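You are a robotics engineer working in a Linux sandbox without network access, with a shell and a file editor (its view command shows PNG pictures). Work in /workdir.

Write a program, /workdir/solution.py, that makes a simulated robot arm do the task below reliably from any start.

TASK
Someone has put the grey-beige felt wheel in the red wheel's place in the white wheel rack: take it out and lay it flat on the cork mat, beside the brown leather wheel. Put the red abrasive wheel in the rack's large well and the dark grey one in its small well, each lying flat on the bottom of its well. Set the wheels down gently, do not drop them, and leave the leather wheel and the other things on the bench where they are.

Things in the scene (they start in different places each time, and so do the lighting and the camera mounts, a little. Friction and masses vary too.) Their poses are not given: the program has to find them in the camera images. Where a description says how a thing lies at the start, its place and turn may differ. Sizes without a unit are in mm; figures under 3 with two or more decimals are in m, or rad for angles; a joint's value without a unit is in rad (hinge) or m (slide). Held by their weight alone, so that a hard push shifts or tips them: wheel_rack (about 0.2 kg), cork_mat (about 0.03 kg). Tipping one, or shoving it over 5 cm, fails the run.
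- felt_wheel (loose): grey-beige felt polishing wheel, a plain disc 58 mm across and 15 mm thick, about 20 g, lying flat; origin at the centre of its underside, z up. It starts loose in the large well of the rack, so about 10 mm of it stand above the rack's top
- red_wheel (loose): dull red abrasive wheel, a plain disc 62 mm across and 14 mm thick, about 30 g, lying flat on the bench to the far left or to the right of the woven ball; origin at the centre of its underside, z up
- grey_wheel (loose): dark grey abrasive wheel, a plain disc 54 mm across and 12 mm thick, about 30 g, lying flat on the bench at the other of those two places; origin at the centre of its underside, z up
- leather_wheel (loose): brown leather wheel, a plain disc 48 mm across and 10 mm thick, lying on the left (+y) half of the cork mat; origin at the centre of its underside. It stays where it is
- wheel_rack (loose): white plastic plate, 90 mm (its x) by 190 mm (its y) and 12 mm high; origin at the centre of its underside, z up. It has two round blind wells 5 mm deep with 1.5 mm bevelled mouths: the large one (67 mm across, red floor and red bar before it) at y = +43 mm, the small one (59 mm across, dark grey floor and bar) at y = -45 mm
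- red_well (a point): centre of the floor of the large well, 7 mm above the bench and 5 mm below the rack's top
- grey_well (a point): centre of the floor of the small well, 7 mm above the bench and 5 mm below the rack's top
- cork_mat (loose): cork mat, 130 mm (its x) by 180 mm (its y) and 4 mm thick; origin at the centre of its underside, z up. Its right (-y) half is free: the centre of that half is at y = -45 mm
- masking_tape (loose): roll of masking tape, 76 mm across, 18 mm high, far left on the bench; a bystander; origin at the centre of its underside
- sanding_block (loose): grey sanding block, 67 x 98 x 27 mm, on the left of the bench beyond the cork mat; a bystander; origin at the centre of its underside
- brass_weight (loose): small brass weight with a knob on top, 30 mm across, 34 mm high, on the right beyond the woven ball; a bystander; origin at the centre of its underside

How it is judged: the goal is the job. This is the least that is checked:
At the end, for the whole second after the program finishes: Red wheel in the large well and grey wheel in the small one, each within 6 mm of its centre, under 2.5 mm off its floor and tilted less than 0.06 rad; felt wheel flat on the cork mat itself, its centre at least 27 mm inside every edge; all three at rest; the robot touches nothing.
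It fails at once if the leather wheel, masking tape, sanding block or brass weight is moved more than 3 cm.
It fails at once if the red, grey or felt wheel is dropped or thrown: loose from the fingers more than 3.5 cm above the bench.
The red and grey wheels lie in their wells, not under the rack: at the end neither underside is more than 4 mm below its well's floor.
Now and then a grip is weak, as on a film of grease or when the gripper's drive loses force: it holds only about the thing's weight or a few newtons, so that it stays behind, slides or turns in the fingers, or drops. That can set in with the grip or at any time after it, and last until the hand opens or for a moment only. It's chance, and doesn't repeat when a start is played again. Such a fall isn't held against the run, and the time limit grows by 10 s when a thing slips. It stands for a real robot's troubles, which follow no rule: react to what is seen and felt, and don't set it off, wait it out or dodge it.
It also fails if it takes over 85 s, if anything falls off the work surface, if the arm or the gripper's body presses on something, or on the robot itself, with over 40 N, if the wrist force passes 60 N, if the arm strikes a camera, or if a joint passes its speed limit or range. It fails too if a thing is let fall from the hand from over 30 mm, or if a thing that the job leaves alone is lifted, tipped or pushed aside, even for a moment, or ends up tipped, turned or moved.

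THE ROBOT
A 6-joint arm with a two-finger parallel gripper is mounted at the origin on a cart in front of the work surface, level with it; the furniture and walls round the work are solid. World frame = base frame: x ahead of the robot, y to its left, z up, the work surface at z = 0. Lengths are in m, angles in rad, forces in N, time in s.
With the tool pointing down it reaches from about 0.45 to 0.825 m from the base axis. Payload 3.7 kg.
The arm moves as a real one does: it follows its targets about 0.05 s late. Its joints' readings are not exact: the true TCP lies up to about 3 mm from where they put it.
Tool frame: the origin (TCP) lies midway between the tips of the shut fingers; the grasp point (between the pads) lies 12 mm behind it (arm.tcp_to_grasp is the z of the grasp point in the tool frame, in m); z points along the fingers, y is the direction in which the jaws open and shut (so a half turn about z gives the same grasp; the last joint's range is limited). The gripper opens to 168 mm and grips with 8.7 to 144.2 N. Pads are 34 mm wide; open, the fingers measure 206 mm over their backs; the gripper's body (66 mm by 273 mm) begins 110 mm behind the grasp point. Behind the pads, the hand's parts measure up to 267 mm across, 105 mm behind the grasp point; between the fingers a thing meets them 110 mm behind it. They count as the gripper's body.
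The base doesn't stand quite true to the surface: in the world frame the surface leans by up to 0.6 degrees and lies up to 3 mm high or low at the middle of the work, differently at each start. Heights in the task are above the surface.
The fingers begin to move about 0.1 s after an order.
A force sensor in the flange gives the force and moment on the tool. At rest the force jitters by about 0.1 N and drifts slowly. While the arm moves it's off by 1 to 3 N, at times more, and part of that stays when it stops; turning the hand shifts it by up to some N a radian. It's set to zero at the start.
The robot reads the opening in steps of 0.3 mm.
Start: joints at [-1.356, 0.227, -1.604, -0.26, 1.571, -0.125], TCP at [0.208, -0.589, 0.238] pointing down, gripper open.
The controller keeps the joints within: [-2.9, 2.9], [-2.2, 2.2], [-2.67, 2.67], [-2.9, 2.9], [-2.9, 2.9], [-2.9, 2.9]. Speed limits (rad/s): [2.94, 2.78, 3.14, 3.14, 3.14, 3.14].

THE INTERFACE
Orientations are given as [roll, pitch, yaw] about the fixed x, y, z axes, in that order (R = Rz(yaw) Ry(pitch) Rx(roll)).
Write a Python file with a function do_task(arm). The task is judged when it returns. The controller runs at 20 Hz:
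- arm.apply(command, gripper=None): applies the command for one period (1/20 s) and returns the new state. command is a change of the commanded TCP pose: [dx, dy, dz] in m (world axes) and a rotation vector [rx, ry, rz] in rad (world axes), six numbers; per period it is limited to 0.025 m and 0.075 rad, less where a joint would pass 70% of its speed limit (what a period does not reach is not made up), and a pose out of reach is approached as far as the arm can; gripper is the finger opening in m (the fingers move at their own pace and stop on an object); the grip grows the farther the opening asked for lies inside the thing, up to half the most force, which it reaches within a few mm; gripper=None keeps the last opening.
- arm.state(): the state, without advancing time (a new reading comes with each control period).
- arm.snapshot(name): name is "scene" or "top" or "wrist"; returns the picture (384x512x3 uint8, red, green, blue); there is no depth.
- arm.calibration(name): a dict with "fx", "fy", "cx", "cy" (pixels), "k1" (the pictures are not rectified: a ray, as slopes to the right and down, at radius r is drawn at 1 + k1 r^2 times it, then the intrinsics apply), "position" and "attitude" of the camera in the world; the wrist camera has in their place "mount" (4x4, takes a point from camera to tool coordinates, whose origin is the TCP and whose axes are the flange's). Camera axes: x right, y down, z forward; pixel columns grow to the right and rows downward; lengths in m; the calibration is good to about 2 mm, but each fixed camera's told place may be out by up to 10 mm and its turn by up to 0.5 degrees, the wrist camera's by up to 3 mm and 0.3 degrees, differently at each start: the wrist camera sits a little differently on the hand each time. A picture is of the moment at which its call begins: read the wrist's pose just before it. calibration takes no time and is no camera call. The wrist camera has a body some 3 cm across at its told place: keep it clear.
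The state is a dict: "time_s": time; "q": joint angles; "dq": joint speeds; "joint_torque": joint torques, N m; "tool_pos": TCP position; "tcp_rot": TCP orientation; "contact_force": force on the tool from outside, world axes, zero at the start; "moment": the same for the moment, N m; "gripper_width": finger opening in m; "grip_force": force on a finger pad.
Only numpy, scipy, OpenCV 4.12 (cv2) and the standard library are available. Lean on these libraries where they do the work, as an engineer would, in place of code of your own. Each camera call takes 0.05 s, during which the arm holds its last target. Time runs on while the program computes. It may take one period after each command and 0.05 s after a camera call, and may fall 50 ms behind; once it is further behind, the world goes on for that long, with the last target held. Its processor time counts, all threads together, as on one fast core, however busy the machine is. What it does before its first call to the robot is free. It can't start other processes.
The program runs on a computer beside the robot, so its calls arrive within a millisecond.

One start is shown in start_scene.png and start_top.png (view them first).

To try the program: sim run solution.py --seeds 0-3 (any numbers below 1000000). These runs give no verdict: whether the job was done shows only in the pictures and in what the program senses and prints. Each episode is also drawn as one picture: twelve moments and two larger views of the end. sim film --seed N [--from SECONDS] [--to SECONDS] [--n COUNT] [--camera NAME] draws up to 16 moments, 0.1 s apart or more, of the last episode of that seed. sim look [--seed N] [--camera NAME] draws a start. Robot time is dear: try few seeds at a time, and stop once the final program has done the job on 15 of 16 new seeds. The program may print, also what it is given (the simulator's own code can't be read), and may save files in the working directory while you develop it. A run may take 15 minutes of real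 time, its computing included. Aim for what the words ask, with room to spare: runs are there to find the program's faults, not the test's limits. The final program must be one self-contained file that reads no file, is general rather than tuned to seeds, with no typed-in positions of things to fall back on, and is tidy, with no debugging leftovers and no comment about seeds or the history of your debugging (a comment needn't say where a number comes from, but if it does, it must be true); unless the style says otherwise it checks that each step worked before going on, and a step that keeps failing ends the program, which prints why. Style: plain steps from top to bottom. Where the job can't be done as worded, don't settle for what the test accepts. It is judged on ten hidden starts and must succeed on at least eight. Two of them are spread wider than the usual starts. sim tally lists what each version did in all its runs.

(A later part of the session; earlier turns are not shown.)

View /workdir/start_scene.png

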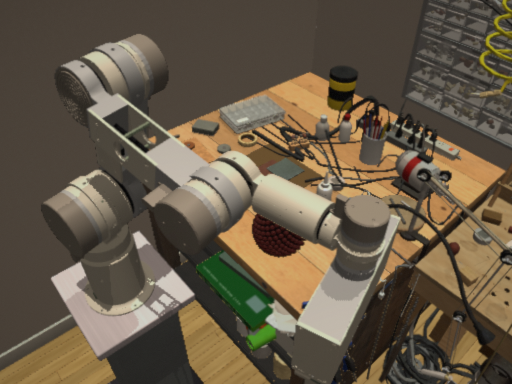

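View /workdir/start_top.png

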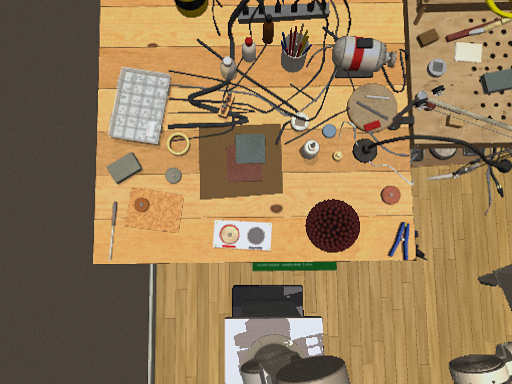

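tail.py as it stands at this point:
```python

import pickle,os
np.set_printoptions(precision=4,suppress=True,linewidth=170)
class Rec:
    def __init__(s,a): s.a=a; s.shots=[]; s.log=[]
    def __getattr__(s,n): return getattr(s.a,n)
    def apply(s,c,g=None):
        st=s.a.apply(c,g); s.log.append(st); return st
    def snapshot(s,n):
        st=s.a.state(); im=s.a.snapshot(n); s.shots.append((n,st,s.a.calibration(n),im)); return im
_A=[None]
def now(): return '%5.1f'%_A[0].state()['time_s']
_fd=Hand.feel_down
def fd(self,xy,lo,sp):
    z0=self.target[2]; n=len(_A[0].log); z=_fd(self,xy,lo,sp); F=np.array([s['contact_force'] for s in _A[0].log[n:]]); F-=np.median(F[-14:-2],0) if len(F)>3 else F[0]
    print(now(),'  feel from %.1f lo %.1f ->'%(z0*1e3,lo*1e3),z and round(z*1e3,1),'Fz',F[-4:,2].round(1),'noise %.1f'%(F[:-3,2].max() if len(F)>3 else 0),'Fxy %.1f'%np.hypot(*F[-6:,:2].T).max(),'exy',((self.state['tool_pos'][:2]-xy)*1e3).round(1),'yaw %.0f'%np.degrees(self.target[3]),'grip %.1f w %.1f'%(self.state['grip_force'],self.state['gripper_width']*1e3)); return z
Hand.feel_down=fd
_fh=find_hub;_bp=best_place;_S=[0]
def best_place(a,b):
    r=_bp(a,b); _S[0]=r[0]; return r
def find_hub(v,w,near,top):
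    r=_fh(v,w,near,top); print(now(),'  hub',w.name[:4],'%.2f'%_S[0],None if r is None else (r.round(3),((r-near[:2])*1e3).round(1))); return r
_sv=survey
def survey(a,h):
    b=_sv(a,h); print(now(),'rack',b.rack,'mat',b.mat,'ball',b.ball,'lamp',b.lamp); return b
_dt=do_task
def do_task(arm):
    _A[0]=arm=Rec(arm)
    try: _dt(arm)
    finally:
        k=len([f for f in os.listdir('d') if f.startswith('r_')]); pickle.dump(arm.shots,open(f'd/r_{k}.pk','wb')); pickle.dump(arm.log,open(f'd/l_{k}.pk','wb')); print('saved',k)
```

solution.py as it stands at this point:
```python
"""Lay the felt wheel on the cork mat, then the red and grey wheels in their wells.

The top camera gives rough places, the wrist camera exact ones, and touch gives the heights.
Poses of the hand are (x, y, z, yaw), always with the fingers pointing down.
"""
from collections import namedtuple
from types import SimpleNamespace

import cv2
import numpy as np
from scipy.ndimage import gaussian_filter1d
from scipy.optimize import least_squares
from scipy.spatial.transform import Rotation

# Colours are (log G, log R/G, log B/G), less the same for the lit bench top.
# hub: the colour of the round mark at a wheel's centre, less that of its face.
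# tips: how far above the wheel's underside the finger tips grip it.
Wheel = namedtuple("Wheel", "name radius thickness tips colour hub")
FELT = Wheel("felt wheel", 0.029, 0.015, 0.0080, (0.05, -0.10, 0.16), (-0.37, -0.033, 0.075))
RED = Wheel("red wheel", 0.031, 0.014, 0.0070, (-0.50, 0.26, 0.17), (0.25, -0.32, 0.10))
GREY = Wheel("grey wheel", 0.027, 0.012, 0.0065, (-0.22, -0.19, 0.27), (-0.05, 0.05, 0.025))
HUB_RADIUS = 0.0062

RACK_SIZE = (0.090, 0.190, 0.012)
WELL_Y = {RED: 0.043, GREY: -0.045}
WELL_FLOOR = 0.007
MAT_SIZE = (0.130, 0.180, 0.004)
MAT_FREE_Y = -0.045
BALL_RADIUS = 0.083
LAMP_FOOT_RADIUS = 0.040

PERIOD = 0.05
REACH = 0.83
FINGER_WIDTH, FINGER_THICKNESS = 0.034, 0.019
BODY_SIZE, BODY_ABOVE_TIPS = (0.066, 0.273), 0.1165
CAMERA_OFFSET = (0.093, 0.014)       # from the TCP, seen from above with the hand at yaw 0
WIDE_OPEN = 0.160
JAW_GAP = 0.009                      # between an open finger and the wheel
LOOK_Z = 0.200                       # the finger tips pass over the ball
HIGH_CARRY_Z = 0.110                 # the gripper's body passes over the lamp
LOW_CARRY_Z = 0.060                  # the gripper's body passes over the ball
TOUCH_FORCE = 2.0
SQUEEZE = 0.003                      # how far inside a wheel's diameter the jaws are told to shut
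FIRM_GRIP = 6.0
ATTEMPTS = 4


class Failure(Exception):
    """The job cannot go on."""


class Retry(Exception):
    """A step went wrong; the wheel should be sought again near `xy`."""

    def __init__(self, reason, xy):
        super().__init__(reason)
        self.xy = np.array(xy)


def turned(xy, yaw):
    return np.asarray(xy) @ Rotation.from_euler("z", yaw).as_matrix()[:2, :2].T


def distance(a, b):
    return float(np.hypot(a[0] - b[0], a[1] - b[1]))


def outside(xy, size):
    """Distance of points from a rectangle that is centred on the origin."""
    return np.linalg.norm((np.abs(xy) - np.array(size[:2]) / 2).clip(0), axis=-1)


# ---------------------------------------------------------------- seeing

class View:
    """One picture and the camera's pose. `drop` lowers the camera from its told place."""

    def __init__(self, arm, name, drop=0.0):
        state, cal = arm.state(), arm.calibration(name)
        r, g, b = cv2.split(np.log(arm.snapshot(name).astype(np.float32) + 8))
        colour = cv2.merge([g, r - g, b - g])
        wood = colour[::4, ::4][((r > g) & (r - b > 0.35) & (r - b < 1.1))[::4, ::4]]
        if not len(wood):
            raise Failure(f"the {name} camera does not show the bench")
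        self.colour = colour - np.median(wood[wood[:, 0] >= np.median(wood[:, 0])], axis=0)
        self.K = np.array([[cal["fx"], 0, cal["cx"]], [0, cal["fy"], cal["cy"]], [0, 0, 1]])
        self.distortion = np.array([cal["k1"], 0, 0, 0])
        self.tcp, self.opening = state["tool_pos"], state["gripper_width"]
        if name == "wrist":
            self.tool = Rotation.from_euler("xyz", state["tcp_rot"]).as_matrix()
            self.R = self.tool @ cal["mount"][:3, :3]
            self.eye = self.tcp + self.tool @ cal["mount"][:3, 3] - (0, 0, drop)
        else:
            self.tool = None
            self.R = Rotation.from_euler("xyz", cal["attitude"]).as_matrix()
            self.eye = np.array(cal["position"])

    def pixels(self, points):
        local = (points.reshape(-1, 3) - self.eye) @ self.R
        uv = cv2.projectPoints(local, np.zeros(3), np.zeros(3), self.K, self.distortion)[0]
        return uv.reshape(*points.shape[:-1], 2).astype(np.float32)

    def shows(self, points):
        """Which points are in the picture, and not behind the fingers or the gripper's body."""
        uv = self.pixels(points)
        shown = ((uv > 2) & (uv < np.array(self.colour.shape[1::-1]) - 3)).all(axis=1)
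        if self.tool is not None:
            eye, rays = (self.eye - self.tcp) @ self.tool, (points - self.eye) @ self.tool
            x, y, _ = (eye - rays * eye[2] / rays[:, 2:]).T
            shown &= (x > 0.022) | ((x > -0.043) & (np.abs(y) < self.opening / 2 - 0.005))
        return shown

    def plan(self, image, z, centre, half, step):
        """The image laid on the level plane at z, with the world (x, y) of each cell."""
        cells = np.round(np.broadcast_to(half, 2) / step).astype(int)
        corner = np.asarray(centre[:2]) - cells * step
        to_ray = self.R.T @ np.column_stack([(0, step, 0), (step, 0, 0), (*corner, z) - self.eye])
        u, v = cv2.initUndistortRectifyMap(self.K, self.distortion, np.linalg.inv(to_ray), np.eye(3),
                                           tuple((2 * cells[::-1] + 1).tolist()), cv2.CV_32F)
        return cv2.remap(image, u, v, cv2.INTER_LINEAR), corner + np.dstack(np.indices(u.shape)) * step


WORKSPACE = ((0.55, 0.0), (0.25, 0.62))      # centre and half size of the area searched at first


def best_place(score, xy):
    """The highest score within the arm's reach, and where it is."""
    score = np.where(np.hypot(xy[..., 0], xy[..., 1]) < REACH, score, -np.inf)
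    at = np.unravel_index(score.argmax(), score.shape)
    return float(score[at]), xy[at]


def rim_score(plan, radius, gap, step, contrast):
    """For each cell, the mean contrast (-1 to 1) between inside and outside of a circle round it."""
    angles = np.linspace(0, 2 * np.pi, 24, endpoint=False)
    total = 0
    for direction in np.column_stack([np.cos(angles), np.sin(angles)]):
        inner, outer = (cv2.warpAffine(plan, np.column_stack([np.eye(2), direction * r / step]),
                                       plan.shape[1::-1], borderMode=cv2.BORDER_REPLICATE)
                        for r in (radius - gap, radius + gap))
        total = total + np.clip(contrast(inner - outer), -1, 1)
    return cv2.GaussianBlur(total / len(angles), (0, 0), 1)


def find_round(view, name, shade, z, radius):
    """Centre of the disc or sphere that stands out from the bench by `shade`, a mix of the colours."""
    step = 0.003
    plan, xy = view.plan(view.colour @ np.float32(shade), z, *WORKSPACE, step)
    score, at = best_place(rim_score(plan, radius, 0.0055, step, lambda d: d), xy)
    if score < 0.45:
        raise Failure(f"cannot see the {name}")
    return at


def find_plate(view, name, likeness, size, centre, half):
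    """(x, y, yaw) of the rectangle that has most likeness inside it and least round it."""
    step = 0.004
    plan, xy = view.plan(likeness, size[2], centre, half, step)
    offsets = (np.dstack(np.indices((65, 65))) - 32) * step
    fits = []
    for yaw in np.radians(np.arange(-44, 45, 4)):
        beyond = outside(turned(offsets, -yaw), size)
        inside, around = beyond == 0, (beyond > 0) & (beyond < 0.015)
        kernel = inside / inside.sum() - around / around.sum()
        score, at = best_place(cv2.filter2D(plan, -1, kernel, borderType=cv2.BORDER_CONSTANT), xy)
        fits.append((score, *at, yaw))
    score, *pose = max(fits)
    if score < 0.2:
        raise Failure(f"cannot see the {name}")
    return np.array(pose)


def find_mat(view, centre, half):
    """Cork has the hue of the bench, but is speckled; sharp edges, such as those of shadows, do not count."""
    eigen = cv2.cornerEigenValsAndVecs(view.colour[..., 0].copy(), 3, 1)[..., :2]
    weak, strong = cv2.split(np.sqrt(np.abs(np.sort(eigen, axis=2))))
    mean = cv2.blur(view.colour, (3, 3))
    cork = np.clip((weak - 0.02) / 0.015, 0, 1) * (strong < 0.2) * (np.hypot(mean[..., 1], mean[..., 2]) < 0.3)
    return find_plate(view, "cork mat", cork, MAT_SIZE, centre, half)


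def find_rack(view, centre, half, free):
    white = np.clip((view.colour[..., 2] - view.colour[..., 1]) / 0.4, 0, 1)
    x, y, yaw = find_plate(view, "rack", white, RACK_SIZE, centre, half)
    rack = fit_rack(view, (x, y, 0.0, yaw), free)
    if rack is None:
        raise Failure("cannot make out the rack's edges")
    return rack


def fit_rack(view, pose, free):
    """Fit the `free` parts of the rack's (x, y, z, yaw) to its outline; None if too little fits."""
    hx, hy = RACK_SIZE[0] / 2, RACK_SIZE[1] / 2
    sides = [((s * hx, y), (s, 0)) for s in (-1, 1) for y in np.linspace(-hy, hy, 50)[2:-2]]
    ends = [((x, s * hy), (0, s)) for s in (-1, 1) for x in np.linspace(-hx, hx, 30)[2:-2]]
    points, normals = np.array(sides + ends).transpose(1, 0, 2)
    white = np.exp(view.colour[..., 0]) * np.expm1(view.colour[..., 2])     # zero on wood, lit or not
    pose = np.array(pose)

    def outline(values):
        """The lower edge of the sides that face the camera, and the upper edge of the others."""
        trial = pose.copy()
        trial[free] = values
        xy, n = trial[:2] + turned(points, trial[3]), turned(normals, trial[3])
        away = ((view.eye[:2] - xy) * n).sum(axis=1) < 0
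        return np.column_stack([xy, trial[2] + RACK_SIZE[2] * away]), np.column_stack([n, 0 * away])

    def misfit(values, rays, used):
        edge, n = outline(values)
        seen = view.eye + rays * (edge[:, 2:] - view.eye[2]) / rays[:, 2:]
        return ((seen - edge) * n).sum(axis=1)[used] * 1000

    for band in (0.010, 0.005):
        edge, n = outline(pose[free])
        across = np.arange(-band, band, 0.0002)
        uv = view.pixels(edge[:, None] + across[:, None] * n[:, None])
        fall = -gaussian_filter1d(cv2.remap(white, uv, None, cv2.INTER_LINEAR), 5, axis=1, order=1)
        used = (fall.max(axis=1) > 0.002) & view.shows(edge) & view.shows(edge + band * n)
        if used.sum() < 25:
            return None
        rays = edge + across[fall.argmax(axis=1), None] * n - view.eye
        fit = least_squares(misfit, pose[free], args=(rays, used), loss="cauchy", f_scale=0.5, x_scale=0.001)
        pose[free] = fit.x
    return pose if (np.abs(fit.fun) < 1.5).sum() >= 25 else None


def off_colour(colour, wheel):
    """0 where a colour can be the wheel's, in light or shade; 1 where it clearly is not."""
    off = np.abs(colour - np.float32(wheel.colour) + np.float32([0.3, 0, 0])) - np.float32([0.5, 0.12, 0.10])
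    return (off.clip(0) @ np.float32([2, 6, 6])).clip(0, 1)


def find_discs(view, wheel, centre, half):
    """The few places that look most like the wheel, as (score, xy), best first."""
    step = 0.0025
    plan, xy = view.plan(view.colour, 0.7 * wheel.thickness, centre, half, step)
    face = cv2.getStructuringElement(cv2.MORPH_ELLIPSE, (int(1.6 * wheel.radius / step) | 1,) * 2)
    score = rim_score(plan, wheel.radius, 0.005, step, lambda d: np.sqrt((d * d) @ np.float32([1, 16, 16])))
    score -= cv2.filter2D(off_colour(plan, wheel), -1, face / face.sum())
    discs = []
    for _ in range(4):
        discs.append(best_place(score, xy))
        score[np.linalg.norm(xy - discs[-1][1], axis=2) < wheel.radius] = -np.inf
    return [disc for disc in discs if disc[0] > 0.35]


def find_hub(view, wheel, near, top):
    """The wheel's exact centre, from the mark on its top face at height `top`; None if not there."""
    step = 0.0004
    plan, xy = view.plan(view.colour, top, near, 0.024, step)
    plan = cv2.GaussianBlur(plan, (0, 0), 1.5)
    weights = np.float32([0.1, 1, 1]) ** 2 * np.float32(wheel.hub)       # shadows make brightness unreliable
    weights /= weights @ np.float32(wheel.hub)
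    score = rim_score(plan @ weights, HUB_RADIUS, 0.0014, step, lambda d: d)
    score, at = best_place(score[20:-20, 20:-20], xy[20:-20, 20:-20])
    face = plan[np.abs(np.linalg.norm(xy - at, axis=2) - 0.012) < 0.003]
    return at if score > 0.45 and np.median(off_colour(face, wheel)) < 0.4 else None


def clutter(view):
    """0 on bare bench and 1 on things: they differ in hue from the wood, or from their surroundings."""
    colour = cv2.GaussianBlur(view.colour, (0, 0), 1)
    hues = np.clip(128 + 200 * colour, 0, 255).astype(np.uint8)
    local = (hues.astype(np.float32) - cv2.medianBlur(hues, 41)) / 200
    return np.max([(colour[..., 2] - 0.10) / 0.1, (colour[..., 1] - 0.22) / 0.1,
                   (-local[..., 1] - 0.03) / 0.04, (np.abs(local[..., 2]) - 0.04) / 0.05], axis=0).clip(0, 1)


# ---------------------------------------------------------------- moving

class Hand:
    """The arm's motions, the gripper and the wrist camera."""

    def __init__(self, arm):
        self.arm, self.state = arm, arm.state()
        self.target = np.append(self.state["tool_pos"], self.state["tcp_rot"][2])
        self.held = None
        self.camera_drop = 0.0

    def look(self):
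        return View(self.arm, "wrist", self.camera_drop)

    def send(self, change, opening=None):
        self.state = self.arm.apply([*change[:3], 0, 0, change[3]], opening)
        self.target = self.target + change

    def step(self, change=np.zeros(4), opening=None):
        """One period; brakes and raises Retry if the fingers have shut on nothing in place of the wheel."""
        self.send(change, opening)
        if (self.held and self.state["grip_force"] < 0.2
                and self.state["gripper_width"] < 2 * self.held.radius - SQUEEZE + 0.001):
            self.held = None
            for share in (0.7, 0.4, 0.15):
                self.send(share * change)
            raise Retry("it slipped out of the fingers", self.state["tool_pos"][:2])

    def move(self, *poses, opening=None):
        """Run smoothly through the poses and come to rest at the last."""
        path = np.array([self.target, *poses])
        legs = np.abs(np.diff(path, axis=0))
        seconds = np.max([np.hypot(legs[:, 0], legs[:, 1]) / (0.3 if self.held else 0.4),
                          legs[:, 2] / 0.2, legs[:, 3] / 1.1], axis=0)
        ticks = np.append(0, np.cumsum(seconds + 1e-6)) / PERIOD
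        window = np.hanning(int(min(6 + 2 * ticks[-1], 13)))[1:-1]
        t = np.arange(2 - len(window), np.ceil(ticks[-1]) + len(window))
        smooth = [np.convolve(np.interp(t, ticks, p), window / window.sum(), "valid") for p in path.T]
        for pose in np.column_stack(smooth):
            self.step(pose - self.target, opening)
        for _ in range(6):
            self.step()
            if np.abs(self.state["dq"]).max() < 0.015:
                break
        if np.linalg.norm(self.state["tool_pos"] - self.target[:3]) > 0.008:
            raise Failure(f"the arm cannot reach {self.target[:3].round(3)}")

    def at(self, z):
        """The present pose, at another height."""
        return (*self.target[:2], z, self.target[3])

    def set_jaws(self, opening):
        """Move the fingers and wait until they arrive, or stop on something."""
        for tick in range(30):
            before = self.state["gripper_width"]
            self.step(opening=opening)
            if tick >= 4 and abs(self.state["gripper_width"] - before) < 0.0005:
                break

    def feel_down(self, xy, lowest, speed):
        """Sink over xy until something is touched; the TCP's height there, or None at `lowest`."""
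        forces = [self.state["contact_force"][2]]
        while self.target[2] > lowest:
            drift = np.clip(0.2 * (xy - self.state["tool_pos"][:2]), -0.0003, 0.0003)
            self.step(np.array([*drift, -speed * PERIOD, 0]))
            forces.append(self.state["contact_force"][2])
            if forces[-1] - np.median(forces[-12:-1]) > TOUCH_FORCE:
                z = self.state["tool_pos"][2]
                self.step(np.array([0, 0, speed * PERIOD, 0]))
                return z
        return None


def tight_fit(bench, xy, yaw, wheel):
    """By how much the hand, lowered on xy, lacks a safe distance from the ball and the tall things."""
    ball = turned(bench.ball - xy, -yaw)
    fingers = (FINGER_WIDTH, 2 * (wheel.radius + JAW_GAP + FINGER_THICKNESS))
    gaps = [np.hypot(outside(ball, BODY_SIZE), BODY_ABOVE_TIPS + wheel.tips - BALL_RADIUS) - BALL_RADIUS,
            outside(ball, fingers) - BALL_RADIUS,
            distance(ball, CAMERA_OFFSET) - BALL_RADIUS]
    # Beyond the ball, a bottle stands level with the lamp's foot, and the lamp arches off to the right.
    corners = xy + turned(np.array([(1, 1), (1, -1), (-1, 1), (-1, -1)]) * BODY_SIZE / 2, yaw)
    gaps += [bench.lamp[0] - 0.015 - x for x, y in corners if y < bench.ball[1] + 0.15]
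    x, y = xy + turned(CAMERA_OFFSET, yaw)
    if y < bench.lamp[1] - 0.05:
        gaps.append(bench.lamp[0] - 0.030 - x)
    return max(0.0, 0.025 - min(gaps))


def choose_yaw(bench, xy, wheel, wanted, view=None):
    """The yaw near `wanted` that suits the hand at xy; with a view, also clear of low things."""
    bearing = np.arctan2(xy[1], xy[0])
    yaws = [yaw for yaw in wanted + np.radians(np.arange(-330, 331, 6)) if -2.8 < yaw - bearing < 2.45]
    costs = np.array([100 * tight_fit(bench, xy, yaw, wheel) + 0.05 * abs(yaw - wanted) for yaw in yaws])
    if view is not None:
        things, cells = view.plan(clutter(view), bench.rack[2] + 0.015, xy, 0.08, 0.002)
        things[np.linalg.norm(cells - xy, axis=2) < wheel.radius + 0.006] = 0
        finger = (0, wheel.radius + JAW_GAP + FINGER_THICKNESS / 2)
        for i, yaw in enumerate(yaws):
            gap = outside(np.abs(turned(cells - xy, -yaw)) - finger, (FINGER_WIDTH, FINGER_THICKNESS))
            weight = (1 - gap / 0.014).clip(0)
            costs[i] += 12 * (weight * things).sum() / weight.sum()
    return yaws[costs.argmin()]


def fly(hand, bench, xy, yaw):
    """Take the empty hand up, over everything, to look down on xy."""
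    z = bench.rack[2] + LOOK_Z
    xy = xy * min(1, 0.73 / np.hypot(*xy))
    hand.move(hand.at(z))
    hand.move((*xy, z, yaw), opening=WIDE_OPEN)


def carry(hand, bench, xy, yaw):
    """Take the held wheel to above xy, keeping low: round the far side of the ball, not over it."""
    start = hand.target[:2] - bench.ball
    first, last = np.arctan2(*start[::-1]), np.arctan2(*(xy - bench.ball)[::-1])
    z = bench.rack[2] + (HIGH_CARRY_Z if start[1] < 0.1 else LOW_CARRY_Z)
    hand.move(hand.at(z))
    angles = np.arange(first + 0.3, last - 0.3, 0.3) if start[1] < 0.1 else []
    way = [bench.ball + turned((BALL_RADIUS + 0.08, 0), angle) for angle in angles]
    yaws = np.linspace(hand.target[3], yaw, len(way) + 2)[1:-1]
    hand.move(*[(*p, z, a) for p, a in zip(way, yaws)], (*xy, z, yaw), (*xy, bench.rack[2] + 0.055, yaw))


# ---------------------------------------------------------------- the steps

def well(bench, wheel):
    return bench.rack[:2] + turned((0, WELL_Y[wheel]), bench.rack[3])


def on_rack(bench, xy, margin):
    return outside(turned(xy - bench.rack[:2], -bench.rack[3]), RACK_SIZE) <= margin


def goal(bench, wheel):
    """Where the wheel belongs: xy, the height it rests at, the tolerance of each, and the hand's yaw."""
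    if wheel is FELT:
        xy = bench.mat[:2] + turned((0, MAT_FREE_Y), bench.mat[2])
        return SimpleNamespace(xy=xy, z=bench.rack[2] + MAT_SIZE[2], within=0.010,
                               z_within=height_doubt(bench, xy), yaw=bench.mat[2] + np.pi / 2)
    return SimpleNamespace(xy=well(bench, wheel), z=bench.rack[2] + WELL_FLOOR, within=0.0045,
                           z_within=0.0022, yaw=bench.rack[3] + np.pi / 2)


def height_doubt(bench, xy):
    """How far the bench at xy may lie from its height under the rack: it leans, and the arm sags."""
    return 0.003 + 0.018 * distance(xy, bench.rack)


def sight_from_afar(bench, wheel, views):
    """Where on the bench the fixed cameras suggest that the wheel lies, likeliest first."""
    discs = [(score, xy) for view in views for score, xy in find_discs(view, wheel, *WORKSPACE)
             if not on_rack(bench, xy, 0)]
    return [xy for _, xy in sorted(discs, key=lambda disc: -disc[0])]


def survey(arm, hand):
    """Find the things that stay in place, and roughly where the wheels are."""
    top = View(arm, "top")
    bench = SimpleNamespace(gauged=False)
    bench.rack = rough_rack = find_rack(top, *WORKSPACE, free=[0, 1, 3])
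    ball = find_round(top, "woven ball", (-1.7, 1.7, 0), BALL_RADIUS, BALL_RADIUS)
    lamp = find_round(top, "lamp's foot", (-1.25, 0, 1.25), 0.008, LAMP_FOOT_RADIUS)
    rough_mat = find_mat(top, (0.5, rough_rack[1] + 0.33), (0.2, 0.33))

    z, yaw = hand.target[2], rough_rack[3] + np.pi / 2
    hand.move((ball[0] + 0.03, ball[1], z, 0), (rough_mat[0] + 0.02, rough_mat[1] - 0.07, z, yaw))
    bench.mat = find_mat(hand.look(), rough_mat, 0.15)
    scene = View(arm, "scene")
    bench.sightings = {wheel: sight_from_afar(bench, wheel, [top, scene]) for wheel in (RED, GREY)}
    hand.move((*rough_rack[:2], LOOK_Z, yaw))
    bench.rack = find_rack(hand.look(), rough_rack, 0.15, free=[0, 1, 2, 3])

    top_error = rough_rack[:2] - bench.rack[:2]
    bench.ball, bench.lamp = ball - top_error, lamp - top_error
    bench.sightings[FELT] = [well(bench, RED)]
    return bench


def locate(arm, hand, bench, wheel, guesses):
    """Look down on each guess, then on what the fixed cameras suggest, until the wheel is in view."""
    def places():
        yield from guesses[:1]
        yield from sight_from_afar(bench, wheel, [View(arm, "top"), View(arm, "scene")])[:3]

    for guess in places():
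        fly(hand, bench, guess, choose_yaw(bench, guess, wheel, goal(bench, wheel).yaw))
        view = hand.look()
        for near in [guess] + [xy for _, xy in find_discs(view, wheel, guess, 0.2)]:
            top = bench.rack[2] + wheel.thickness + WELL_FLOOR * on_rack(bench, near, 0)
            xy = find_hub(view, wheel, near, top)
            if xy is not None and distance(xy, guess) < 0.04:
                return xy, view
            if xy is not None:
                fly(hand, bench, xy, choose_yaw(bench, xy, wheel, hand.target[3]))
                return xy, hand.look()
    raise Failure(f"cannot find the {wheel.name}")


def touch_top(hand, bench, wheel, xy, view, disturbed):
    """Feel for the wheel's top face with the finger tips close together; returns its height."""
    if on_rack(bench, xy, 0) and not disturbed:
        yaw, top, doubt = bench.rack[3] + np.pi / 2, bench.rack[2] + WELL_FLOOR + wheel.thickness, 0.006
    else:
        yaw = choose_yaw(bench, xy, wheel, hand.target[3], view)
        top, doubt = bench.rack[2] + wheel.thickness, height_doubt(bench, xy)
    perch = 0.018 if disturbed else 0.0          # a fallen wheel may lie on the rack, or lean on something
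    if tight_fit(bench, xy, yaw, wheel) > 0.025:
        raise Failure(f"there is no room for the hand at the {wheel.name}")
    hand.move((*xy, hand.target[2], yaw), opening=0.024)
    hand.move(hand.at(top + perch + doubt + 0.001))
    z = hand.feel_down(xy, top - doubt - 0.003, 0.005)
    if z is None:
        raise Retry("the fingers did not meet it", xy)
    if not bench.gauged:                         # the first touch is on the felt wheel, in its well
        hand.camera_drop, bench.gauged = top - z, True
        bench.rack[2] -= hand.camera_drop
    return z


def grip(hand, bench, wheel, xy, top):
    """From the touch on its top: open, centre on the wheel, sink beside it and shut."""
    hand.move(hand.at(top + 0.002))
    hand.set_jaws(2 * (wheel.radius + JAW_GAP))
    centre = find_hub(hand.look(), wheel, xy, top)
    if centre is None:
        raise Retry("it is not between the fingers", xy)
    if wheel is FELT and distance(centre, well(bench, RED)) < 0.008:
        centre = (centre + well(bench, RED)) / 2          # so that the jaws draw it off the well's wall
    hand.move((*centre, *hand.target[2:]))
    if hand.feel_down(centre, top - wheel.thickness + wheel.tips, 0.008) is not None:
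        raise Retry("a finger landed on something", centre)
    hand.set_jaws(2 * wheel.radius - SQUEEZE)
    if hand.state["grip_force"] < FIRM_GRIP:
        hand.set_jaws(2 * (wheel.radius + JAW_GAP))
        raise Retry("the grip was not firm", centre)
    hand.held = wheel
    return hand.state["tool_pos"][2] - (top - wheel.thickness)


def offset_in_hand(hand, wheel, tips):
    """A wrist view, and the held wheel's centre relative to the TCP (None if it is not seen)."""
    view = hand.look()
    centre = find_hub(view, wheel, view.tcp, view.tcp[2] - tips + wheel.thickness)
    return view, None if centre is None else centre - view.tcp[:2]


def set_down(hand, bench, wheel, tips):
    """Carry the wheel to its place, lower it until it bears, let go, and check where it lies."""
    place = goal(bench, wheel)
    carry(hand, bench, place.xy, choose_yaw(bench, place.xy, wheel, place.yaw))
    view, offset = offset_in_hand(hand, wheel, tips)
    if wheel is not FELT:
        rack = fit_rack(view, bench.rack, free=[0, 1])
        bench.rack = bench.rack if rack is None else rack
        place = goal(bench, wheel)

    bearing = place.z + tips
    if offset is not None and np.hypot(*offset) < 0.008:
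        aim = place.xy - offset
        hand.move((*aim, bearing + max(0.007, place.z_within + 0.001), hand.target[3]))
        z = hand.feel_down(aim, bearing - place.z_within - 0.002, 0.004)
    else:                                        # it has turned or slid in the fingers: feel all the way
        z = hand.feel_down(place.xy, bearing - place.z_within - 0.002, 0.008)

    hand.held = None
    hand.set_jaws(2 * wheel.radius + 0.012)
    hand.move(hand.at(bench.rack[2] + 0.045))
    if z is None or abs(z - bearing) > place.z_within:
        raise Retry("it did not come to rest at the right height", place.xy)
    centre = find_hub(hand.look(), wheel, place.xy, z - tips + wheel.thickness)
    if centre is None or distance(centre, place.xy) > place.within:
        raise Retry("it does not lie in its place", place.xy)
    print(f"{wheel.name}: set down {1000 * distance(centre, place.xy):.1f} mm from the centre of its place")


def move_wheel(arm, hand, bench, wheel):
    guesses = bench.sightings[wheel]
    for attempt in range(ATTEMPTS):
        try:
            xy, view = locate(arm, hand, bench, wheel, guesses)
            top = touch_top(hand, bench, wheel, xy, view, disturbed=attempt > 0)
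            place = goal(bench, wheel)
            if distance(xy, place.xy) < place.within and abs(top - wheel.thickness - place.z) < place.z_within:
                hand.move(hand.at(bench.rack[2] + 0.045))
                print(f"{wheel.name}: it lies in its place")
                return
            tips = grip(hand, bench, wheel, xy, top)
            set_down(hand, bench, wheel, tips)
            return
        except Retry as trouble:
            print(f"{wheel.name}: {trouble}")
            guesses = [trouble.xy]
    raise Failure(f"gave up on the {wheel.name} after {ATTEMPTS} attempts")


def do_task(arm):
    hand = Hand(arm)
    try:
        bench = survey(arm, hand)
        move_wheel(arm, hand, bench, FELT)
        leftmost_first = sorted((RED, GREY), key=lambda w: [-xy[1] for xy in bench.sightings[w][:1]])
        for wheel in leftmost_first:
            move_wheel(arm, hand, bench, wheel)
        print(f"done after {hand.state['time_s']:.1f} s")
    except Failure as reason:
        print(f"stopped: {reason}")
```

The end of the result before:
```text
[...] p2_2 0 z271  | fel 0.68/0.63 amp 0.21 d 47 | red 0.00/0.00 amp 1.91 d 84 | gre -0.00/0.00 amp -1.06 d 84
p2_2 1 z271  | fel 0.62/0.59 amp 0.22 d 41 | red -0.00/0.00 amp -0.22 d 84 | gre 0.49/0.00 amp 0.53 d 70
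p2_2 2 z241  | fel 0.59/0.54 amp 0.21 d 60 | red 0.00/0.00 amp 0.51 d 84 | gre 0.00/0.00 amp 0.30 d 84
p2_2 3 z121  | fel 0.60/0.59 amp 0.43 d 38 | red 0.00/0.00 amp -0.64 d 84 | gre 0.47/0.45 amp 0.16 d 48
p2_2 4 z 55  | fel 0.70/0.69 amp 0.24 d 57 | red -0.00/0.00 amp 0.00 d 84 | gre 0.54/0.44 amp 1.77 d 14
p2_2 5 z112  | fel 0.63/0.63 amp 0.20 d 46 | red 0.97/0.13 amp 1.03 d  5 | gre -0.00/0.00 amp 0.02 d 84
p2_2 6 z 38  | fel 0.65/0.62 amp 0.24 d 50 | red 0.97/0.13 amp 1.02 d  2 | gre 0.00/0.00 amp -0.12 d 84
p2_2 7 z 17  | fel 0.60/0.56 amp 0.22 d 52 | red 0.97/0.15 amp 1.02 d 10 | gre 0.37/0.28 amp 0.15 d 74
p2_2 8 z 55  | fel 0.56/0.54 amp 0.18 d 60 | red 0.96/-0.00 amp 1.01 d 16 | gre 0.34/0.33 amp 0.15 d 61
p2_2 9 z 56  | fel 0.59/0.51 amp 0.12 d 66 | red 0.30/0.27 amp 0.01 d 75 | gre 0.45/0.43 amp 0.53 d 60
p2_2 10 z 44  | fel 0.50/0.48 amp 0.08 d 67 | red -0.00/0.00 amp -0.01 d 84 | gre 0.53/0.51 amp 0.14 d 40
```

```bash
cd /workdir; python3 - <<'E'
s=open('solution.py').read()
def between(a,b,new):
    global s
    i=s.index(a); j=s.index(b,i); s=s[:i]+new+s[j:]
def rep(a,b):
    global s
    assert s.count(a)==1,a
    s=s.replace(a,b)
between('def find_hub(','def clutter(','''def find_hub(view, wheel, near, top):
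    """The wheel's exact centre, from the mark on its top face at height `top`; None if not there."""
    step, n = 0.0004, 27
    plan, xy = view.plan(view.colour, top, near, 0.027, step)
    plan = cv2.GaussianBlur(plan, (0, 0), 1.8)
    shade = plan @ (np.float32([0.01, 1, 1]) * np.float32(wheel.hub))     # shadows make brightness unreliable
    radius = np.hypot(*(np.indices((2 * n + 1, 2 * n + 1)) - n)) * step
    mark = np.clip((HUB_RADIUS - radius) / 0.0016 + 0.5, 0, 1).astype(np.float32)
    score, at = best_place(cv2.matchTemplate(shade, mark, cv2.TM_CCOEFF_NORMED), xy[n:-n, n:-n])
    face = plan[np.abs(np.linalg.norm(xy - at, axis=2) - 0.012) < 0.003]
    return at if score > 0.78 and np.median(off_colour(face, wheel)) < 0.6 else None


''')
rep('''    def move(self, *poses, opening=None):
        """Run smoothly through the poses and come to rest at the last."""''','''    def move(self, *poses, opening=None, gently=False):
        """Run smoothly through the poses and come to rest at the last; `gently` avoids overshoot."""''')
rep("np.hanning(int(min(6 + 2 * ticks[-1], 13)))","np.hanning(20 if gently else int(min(6 + 2 * ticks[-1], 13)))")
between('            if forces[-1] - np.median','        return None\n\n\ndef tight_fit','''            free = np.median(forces[-12:-1])
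            if forces[-1] - free > TOUCH_FORCE:
                z = self.state["tool_pos"][2]
                for _ in range(8):               # take the load off again
                    self.step(np.array([0, 0, 0.0002, 0]))
                    if self.state["contact_force"][2] - free < TOUCH_FORCE:
                        break
                return z
''')
rep('''    hand.move(hand.at(z))
    angles''','''    hand.move(hand.at(z), gently=True)
    angles''')
rep("within=0.0045,","within=0.0035,")
rep('''    bench = SimpleNamespace(gauged=False)''','''    bench = SimpleNamespace(gauged=False, placed={})''')
between('def locate(','def grip(','''def locate(arm, hand, bench, wheel, guess):
    """Look down on the guess, then where the fixed cameras suggest; the wheel's centre and the view."""
    def guesses():
        if guess is not None:
            yield guess
        yield from sight_from_afar(bench, wheel, [View(arm, "top"), View(arm, "scene")])[:3]

    others = [xy for other, xy in bench.placed.items() if other is not wheel]
    for spot in guesses():
        fly(hand, bench, spot, choose_yaw(bench, spot, wheel, goal(bench, wheel).yaw))
        view = hand.look()
        for near in [spot] + [xy for _, xy in find_discs(view, wheel, spot, 0.2)]:
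            top = bench.rack[2] + wheel.thickness + WELL_FLOOR * on_rack(bench, near, 0)
            xy = find_hub(view, wheel, near, top)
            if xy is None or any(distance(xy, other) < 0.015 for other in others):
                continue
            if distance(xy, spot) > 0.04:
                fly(hand, bench, xy, choose_yaw(bench, xy, wheel, hand.target[3]))
                view = hand.look()
            return xy, view
    raise Failure(f"cannot find the {wheel.name}")


def touch_top(hand, bench, wheel, xy, view, perch):
    """Feel for the wheel's top face, which may be up to `perch` higher than expected; its height."""
    top, doubt = bench.rack[2] + wheel.thickness, height_doubt(bench, xy)
    if min(distance(xy, well(bench, w)) for w in WELL_Y) < 0.008:
        top, yaw = top + WELL_FLOOR, choose_yaw(bench, xy, wheel, bench.rack[3] + np.pi / 2)
    else:
        yaw = choose_yaw(bench, xy, wheel, hand.target[3], view)
    if not bench.gauged:
        doubt += 0.003
    if tight_fit(bench, xy, yaw, wheel) > SAFE_GAP:
        raise Failure(f"there is no room for the hand at the {wheel.name}")
    hand.move((*xy, hand.target[2], yaw), opening=PROBE_OPENING)
    hand.move(hand.at(top + perch + doubt + 0.001), gently=True)
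    z = hand.feel_down(xy, top - doubt - 0.003, 0.005)
    if z is None:
        raise Retry("the fingers did not meet it", xy)
    if not bench.gauged:                         # the first touch is on the felt wheel, in its well
        hand.camera_drop, bench.gauged = top - z, True
        bench.rack[2] -= hand.camera_drop
    return z


''')
between('    hand.set_jaws(2 * wheel.radius - SQUEEZE)','def offset_in_hand','''    for _ in range(2):
        hand.set_jaws(2 * wheel.radius - SQUEEZE)
        if hand.state["grip_force"] >= FIRM_GRIP:
            hand.held = wheel
            return hand.state["tool_pos"][2] - (top - wheel.thickness)
        hand.set_jaws(2 * (wheel.radius + JAW_GAP))
    raise Retry("the grip was not firm", centre)


''')
rep('''sink beside it and shut."""''','''sink beside it and shut.

    Returns how far above the wheel's underside the finger tips are.
    """''')
between('def offset_in_hand','def do_task','''def refit_rack(bench, view):
    """Follow the rack if it has been nudged."""
    rack = fit_rack(view, bench.rack, free=[0, 1])
    if rack is not None:
        bench.rack = rack


def set_down(hand, bench, wheel, tips):
    """Carry the wheel to its place, lower it until it bears, and let go; its top's height there."""
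    place = goal(bench, wheel)
    carry(hand, bench, place.xy, choose_yaw(bench, place.xy, wheel, place.yaw))
    view = hand.look()
    if wheel in WELL_Y:
        refit_rack(bench, view)
        place = goal(bench, wheel)
    centre = find_hub(view, wheel, view.tcp, view.tcp[2] - tips + wheel.thickness)

    bearing = place.z + tips
    lowest = bearing - place.z_within - tips
    if centre is not None and distance(centre, view.tcp) < 0.008:
        aim = place.xy - (centre - view.tcp[:2])
        hand.move((*aim, bearing + max(0.007, place.z_within + 0.001), hand.target[3]), gently=True)
        z = hand.feel_down(aim, lowest, 0.004)
    else:                                        # it has turned or slid in the fingers: feel all the way
        z = hand.feel_down(place.xy, lowest, 0.008)

    hand.held = None
    hand.set_jaws(2 * wheel.radius + 0.012)
    hand.move(hand.at(bench.rack[2] + 0.045))
    if z is None or z > bearing + place.z_within:
        raise Retry("it did not come to rest at the right height", place.xy)
    return (place.z if wheel in WELL_Y else z - tips) + wheel.thickness


def in_place(bench, view, wheel, top):
    """Whether the view shows the wheel, with its top at this height, centred on its place."""
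    if wheel in WELL_Y:
        refit_rack(bench, view)
    place = goal(bench, wheel)
    centre = find_hub(view, wheel, place.xy, top)
    return centre is not None and distance(centre, place.xy) < place.within


def move_wheel(arm, hand, bench, wheel, guess):
    """Bring one wheel to its place; after any mishap, find it again and start over."""
    start = None
    for _ in range(ATTEMPTS):
        try:
            xy, view = locate(arm, hand, bench, wheel, guess)
            if start is None and wheel not in bench.placed:
                start, perch = xy, 0.0
            else:                                # after a mishap it may lean on something, or lie on the rack
                perch = 0.005 if start is not None and distance(xy, start) < 0.005 else 0.018
            top = touch_top(hand, bench, wheel, xy, view, perch)

            place = goal(bench, wheel)
            if distance(xy, place.xy) < 1.5 * place.within and abs(top - wheel.thickness - place.z) < place.z_within:
                hand.move(hand.at(bench.rack[2] + 0.045))
            else:
                tips = grip(hand, bench, wheel, xy, top)
                top = set_down(hand, bench, wheel, tips)
                if not in_place(bench, hand.look(), wheel, top):
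                    raise Retry("it does not lie in its place", place.xy)
            bench.placed[wheel] = place.xy
            print(f"{wheel.name}: in place at {hand.state['time_s']:.1f} s")
            return
        except Retry as trouble:
            print(f"{wheel.name}: {trouble}")
            guess = trouble.xy
    raise Failure(f"gave up on the {wheel.name} after {ATTEMPTS} attempts")


''')
s=s[:s.index('def do_task')]+'''def do_task(arm):
    hand = Hand(arm)
    try:
        bench, sightings = survey(arm, hand)
        move_wheel(arm, hand, bench, FELT, well(bench, RED))

        # The wheel on the left, near the mat, comes first.
        for wheel in sorted(WELL_Y, key=lambda w: 0 if sightings[w] is None else -sightings[w][1]):
            move_wheel(arm, hand, bench, wheel, sightings[wheel])

        # Placing the second wheel must not have disturbed the first.
        hand.move((*bench.rack[:2], bench.rack[2] + HIGH_CARRY_Z, hand.target[3]))
        view = hand.look()
        for wheel in WELL_Y:
            if not in_place(bench, view, wheel, bench.rack[2] + WELL_FLOOR + wheel.thickness):
                print(f"{wheel.name}: not seen in its well")
                move_wheel(arm, hand, bench, wheel, well(bench, wheel))
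        print("done")
    except Failure as reason:
        print(f"stopped: {reason}")
'''
rep('''    bench.sightings = {wheel: sight_from_afar(bench, wheel, [top, scene]) for wheel in (RED, GREY)}''','''    sightings = {wheel: next(iter(sight_from_afar(bench, wheel, [top, scene])), None) for wheel in WELL_Y}''')
rep('''    bench.sightings[FELT] = [well(bench, RED)]
    return bench''','''    return bench, sightings''')
rep("max(0.0, 0.025 - min(gaps))","max(0.0, SAFE_GAP - min(gaps))")
rep('''JAW_GAP =''','''PROBE_OPENING = 0.024                # both tips fit on a wheel's face, on either side of the hub
SAFE_GAP = 0.025                     # wanted between the hand and tall things
JAW_GAP =''')
open('solution.py','w').write(s)
t=open('tail.py').read()
t=t.replace("b=_sv(a,h);","b,g=_sv(a,h);").replace("b.lamp); return b","b.lamp,list(g.values())); return b,g")
open('tail.py','w').write(t)
E
cat solution.py tail.py > dev.py; for s in 13 28 20 17; do sim run dev.py --seeds $s > o_$s.txt & done; wait; cat o_13.txt o_28.txt o_20.txt o_17.txt
```

```text
seed 13: ran (66.05 s, 0.55 s of it while the program computed)
  peaks (forces smoothed over 0.04 s; joint_speed as a share of its limit): {'wrist_N': 13.39, 'joint_speed': 0.37}
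  printed:
      5.0 rack [ 0.4539  0.1473  0.0041 -0.1167] mat [0.496  0.3827 0.2094] ball [ 0.4467 -0.1884] lamp [ 0.6987 -0.3174] [array([ 0.425, -0.3  ]), array([0.6425, 0.3225])]
      6.2   hub felt 0.96 (array([0.457, 0.192]), array([-1.6,  2.4]))
     11.4   feel from 33.9 lo 16.3 -> 23.1 Fz [2.7 5.4 2.9 0.6] noise 2.7 Fxy 1.5 exy [ 0.5 -0. ] yaw 83 grip 0.4 w 23.9
     12.4   hub felt 0.98 (array([0.459, 0.192]), array([ 1.6, -0.4]))
     13.8   feel from 25.1 lo 16.1 -> None Fz [ 0.4 -0.  -0.2 -0.3] noise 0.4 Fxy 0.9 exy [-0.3 -0.1] yaw 83 grip 0.0 w 75.9
     16.6   hub felt 0.98 (array([0.508, 0.34 ]), array([2., 2.]))
     22.1   feel from 20.9 lo -1.5 -> 6.9 Fz [ 1.4  0.5 -0.1 -2. ] noise 4.1 Fxy 0.6 exy [-0.3 -0.1] yaw 102 grip 11.4 w 57.1
     23.4   hub felt 0.97 (array([0.505, 0.336]), array([ 0. , -2.4]))
    felt wheel: in place at 23.3 s
     25.9   hub grey 0.89 (array([0.635, 0.318]), array([-8. , -4.8]))
     30.0   feel from 21.5 lo 2.6 -> 13.4 Fz [0.2 2.9 3.2 0.9] noise 1.2 Fxy 0.4 exy [ 0.3 -0.2] yaw 83 grip 0.0 w 23.9
     30.9   hub grey 0.95 (array([0.636, 0.318]), array([1.6, 0.4]))
     32.1   feel from 15.4 lo 7.9 -> None Fz [ 0.2 -0.   0.  -0. ] noise 0.4 Fxy 0.5 exy [ 0.3 -0.2] yaw 83 grip 0.0 w 71.9
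     35.4   hub grey 0.94 (array([0.451, 0.102]), array([ 2.4, -0.4]))
     38.6   feel from 22.0 lo 5.9 -> 14.6 Fz [1.6 3.  5.4 0.3] noise 1.6 Fxy 0.9 exy [ 0.4 -0.1] yaw 83 grip 46.0 w 52.1
     39.9   hub grey 0.93 (array([0.449, 0.103]), array([0., 0.]))
    grey wheel: in place at 39.8 s
     44.8   hub red  0.97 (array([ 0.423, -0.299]), array([-2. ,  0.8]))
     50.1   feel from 27.1 lo 1.0 -> 14.1 Fz [7.6 3.5 1.7 0.8] noise 13.3 Fxy 2.8 exy [-0.1  0.4] yaw -103 grip 0.9 w 23.9
     51.1   hub red  0.97 (array([ 0.424, -0.299]), array([1.2, 0. ]))
     52.5   feel from 16.1 lo 7.1 -> None Fz [ 0.3  0.4 -0.   0.2] noise 0.3 Fxy 0.7 exy [-0.1 -0.1] yaw -103 grip 0.0 w 80.0
     58.8   hub red  0.97 (array([0.463, 0.189]), array([ 2.4, -0.4]))
     62.4   feel from 22.3 lo 5.9 -> 14.3 Fz [2.4 4.7 4.3 1.6] noise 2.4 Fxy 0.5 exy [0.8 0. ] yaw 83 grip 4.6 w 61.8
     63.6   hub red  0.97 (array([0.46 , 0.189]), array([ 0.4, -0.4]))
    red wheel: in place at 63.6 s
     64.7   hub red  0.97 (array([0.46 , 0.189]), array([ 0.4, -0.8]))
     64.7   hub grey 0.97 (array([0.449, 0.103]), array([0.4, 0. ]))
    done
    saved 8
seed 13 drawn, picture: /workdir/pics/film_14_13.png
1 run
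seed 28: ran (60.03 s, 0.48 s of it while the program computed)
  peaks (forces smoothed over 0.04 s; joint_speed as a share of its limit): {'wrist_N': 8.57, 'joint_speed': 0.41}
  printed:
      5.1 rack [ 0.4288  0.0149  0.0027 -0.232 ] mat [0.432  0.3486 0.1396] ball [ 0.4446 -0.1846] lamp [ 0.6996 -0.3106] [array([ 0.6275, -0.2325]), array([0.5475, 0.405 ])]
      6.4   hub felt 0.98 (array([0.436, 0.056]), array([-2.8, -0.4]))
     11.2   feel from 32.5 lo 14.9 -> 23.7 Fz [8.  3.1 2.2 1. ] noise 9.2 Fxy 1.9 exy [-0.2 -0.2] yaw 77 grip 0.5 w 23.9
     12.2   hub felt 0.98 (array([0.437, 0.056]), array([ 1.6, -0.4]))
     13.7   feel from 25.7 lo 16.7 -> None Fz [-0.1  0.4  0.1  0.3] noise 0.4 Fxy 0.3 exy [-0.  0.] yaw 77 grip 0.0 w 75.9
     16.8   hub felt 0.98 (array([0.438, 0.303]), array([-0.4, -0.4]))
     20.7   feel from 22.9 lo -2.5 -> 14.3 Fz [3.5 3.6 2.4 0.8] noise 4.2 Fxy 1.1 exy [-0.  -0.2] yaw 98 grip 21.6 w 55.4
     21.9   hub felt 0.97 (array([0.437, 0.304]), array([-0.8,  0. ]))
    felt wheel: in place at 21.9 s
     24.4   hub grey 0.96 (array([0.551, 0.395]), array([  3.6, -10.4]))
     28.8   feel from 24.9 lo 0.6 -> 16.0 Fz [3.6 3.1 2.2 0.9] noise 3.8 Fxy 1.2 exy [0.4 0.3] yaw 77 grip 1.0 w 23.9
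     29.7   hub grey 0.96 (array([0.552, 0.396]), array([1.2, 1.2]))
     30.9   feel from 18.0 lo 10.5 -> None Fz [ 0.5  0.3 -0.  -0.2] noise 0.7 Fxy 1.0 exy [-0.1  0.3] yaw 77 grip 0.0 w 71.9
     34.7   hub grey 0.96 (array([ 0.418, -0.028]), array([-0.8, -0. ]))
     37.9   feel from 22.2 lo 6.5 -> 15.0 Fz [8.5 3.  2.5 0.4] noise 8.5 Fxy 0.8 exy [-0.6 -0. ] yaw 77 grip 49.1 w 52.1
     39.1   hub grey 0.96 (array([ 0.419, -0.029]), array([0. , 0.4]))
    grey wheel: in place at 39.1 s
     42.5   hub red  0.97 (array([ 0.627, -0.243]), array([ -0.8, -10.4]))
     46.6   feel from 25.6 lo 3.9 -> 17.6 Fz [4.  3.5 2.2 0.5] noise 7.9 Fxy 1.0 exy [-0.4  0.3] yaw -1 grip 0.3 w 23.9
     47.6   hub red  0.98 (array([ 0.628, -0.243]), array([ 1.2, -0. ]))
     49.0   feel from 19.6 lo 10.6 -> None Fz [-0.3  0.1 -0.2  0.4] noise 0.5 Fxy 0.6 exy [ 0.2 -0.1] yaw -1 grip 0.0 w 80.0
     53.2   hub red  0.98 (array([0.44 , 0.056]), array([-0.4,  0. ]))
     56.4   feel from 22.7 lo 6.5 -> 15.8 Fz [ 4.6  2.4  1.6 -0.2] noise 8.3 Fxy 1.6 exy [-0.7 -0.1] yaw 77 grip 59.2 w 60.5
     57.6   hub red  0.98 (array([0.439, 0.056]), array([-0.8,  0. ]))
    red wheel: in place at 57.6 s
     58.7   hub red  0.97 (array([0.438, 0.056]), array([-0.8, -0.8]))
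     58.7   hub grey 0.97 (array([ 0.419, -0.029]), array([0. , 0.4]))
    done
    saved 7
seed 28 drawn, picture: /workdir/pics/film_13_28.png
1 run
seed 20: ran (62.43 s, 0.53 s of it while the program computed)
  peaks (forces smoothed over 0.04 s; joint_speed as a share of its limit): {'wrist_N': 8.93, 'joint_speed': 0.41}
  printed:
      5.3 rack [0.4306 0.0267 0.0043 0.0158] mat [ 0.424   0.3425 -0.1396] ball [ 0.4427 -0.1879] lamp [ 0.7007 -0.3199] [array([ 0.5975, -0.325 ]), array([0.5675, 0.3575])]
      6.4   hub felt 0.98 (array([0.43 , 0.068]), array([-0.4, -1.6]))
     11.8   feel from 34.1 lo 16.6 -> 21.5 Fz [ 6.7  2.7  1.8 -0.1] noise 8.1 Fxy 1.4 exy [-0.2  0.2] yaw 91 grip 0.3 w 23.9
     12.8   hub felt 0.98 (array([0.431, 0.07 ]), array([1.6, 1.6]))
     14.2   feel from 23.5 lo 14.5 -> None Fz [-0.4 -0.8 -0.6 -0.6] noise 0.4 Fxy 0.7 exy [-0.  0.] yaw 91 grip 0.0 w 75.9
     17.2   hub felt 0.98 (array([0.418, 0.297]), array([0.4, 0. ]))
     21.4   feel from 20.8 lo -4.4 -> 10.6 Fz [6.4 3.4 2.1 1.1] noise 9.8 Fxy 2.8 exy [-0.3 -0.3] yaw 82 grip 20.3 w 55.4
     22.7   hub felt 0.98 (array([0.417, 0.297]), array([-0.4, -0.8]))
    felt wheel: in place at 22.6 s
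     25.2   hub grey 0.95 (array([0.568, 0.365]), array([0.8, 7.6]))
     30.8   feel from 22.1 lo -1.1 -> 11.8 Fz [5.  4.6 2.8 1.8] noise 5.0 Fxy 1.5 exy [-0.   0.1] yaw 61 grip 1.1 w 23.9
     31.7   hub grey 0.97 (array([0.57 , 0.367]), array([1.6, 1.6]))
     33.0   feel from 13.8 lo 6.3 -> None Fz [-0.   0.2 -0.  -0.7] noise 0.3 Fxy 0.7 exy [-0.3  0.1] yaw 61 grip 0.0 w 71.9
     36.6   hub grey 0.97 (array([ 0.432, -0.018]), array([0.4, 0.4]))
     39.7   feel from 20.4 lo 4.3 -> 14.1 Fz [9.  4.9 2.1 0.5] noise 9.0 Fxy 1.8 exy [-0.6 -0. ] yaw 91 grip 46.0 w 52.1
     41.0   hub grey 0.96 (array([ 0.432, -0.019]), array([-0.8, -1.2]))
    grey wheel: in place at 40.9 s
     44.4   hub red  0.97 (array([ 0.588, -0.32 ]), array([-10. ,   4.8]))
     48.6   feel from 24.4 lo 0.7 -> 18.1 Fz [ 0.3 -0.3 -1.1 -3.6] noise 5.3 Fxy 1.5 exy [-0.6  0. ] yaw 1 grip 0.4 w 23.9
     49.6   hub red  0.98 (array([ 0.59 , -0.321]), array([ 2.8, -0.8]))
     51.1   feel from 20.1 lo 11.1 -> None Fz [-0.2 -0.1  0.2  0.2] noise 0.3 Fxy 0.7 exy [ 0.  -0.3] yaw 1 grip 0.0 w 80.0
     55.6   hub red  0.98 (array([0.433, 0.07 ]), array([0.4, 0. ]))
     58.8   feel from 20.8 lo 4.3 -> 13.9 Fz [7.1 8.2 2.6 1.8] noise 7.1 Fxy 1.9 exy [ 0.  -0.2] yaw 91 grip 57.1 w 60.5
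     60.0   hub red  0.98 (array([0.431, 0.07 ]), array([-0.4,  0.4]))
    red wheel: in place at 60.0 s
     61.1   hub red  0.98 (array([0.43 , 0.069]), array([-0.4, -1.2]))
     61.1   hub grey 0.96 (array([ 0.431, -0.019]), array([-0.8, -1.2]))
    done
    saved 6
seed 20 drawn, picture: /workdir/pics/film_11_20.png
1 run
seed 17: ran (61.44 s, 0.49 s of it while the program computed)
  peaks (forces smoothed over 0.04 s; joint_speed as a share of its limit): {'wrist_N': 8.76, 'joint_speed': 0.51}
  printed:
      5.4 rack [ 0.4494 -0.0041  0.004  -0.0664] mat [0.512  0.3941 0.    ] ball [ 0.4451 -0.1842] lamp [ 0.6971 -0.3132] [array([0.495 , 0.2475]), array([ 0.53  , -0.3275])]
      6.4   hub felt 0.98 (array([0.451, 0.038]), array([-1.2, -0.8]))
     11.3   feel from 33.8 lo 16.3 -> 22.3 Fz [8.1 7.1 2.3 0.9] noise 8.1 Fxy 1.6 exy [-0.  -0.1] yaw 86 grip 0.7 w 23.9
     12.3   hub felt 0.98 (array([0.452, 0.038]), array([0.8, 0.4]))
     13.7   feel from 24.3 lo 15.3 -> None Fz [ 0.3 -0.2 -0.4 -0.2] noise 0.7 Fxy 0.7 exy [-0.  -0.1] yaw 86 grip 0.0 w 75.9
     17.0   hub felt 0.98 (array([0.513, 0.349]), array([0.4, 0. ]))
     20.1   feel from 22.7 lo -5.2 -> 15.5 Fz [-0.3  5.6  5.6  1. ] noise 1.7 Fxy 2.6 exy [-0.2 -0. ] yaw 90 grip 21.5 w 55.4
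     21.3   hub felt 0.98 (array([0.512, 0.349]), array([-0.4, -0.4]))
    felt wheel: in place at 21.3 s
     23.7   hub red  0.97 (array([0.504, 0.243]), array([ 9.2, -4.4]))
     28.7   feel from 22.9 lo 3.7 -> 16.7 Fz [5.4 2.3 2.  0.6] noise 8.6 Fxy 1.2 exy [-0.4  0.1] yaw 32 grip 0.6 w 23.9
     29.7   hub red  0.97 (array([0.506, 0.243]), array([2., 0.]))
     31.1   feel from 18.7 lo 9.7 -> None Fz [-0.8 -0.5 -0.6 -0.6] noise 0.6 Fxy 0.5 exy [-0.3  0.2] yaw 32 grip 0.0 w 80.0
     34.3   hub red  0.97 (array([0.453, 0.039]), array([0.4, 0. ]))
     37.4   feel from 21.2 lo 5.1 -> 14.3 Fz [9.1 5.1 3.3 1.5] noise 9.1 Fxy 1.4 exy [-0.4 -0.1] yaw 86 grip 59.4 w 60.5
     38.7   hub red  0.98 (array([0.452, 0.037]), array([-0.8,  0. ]))
    red wheel: in place at 38.6 s
     42.5   hub grey 0.97 (array([ 0.542, -0.337]), array([11.6, -9.6]))
     47.8   feel from 22.5 lo 0.1 -> 10.6 Fz [ 2.5  0.9  0.5 -0.6] noise 7.0 Fxy 1.5 exy [-0.2  0.4] yaw -28 grip 0.7 w 23.9
     48.8   hub grey 0.97 (array([ 0.543, -0.337]), array([1.2, 0.4]))
     50.0   feel from 12.6 lo 5.1 -> None Fz [-0.3 -0.3  0.2  0.5] noise 0.5 Fxy 0.7 exy [0. 0.] yaw -28 grip 0.0 w 71.9
     54.6   hub grey 0.96 (array([ 0.449, -0.051]), array([ 0.4, -0. ]))
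     57.8   feel from 20.8 lo 5.1 -> 13.3 Fz [0.3 3.1 4.4 0.1] noise 0.5 Fxy 0.6 exy [-0.   0.1] yaw 86 grip 48.9 w 52.1
     59.0   hub grey 0.96 (array([ 0.447, -0.049]), array([-0.4,  0. ]))
    grey wheel: in place at 59.0 s
     60.1   hub red  0.98 (array([0.452, 0.037]), array([-0.8, -2. ]))
     60.1   hub grey 0.97 (array([ 0.447, -0.049]), array([-0.4,  0. ]))
    done
    saved 5
seed 17 drawn, picture: /workdir/pics/film_12_17.png
1 run
```

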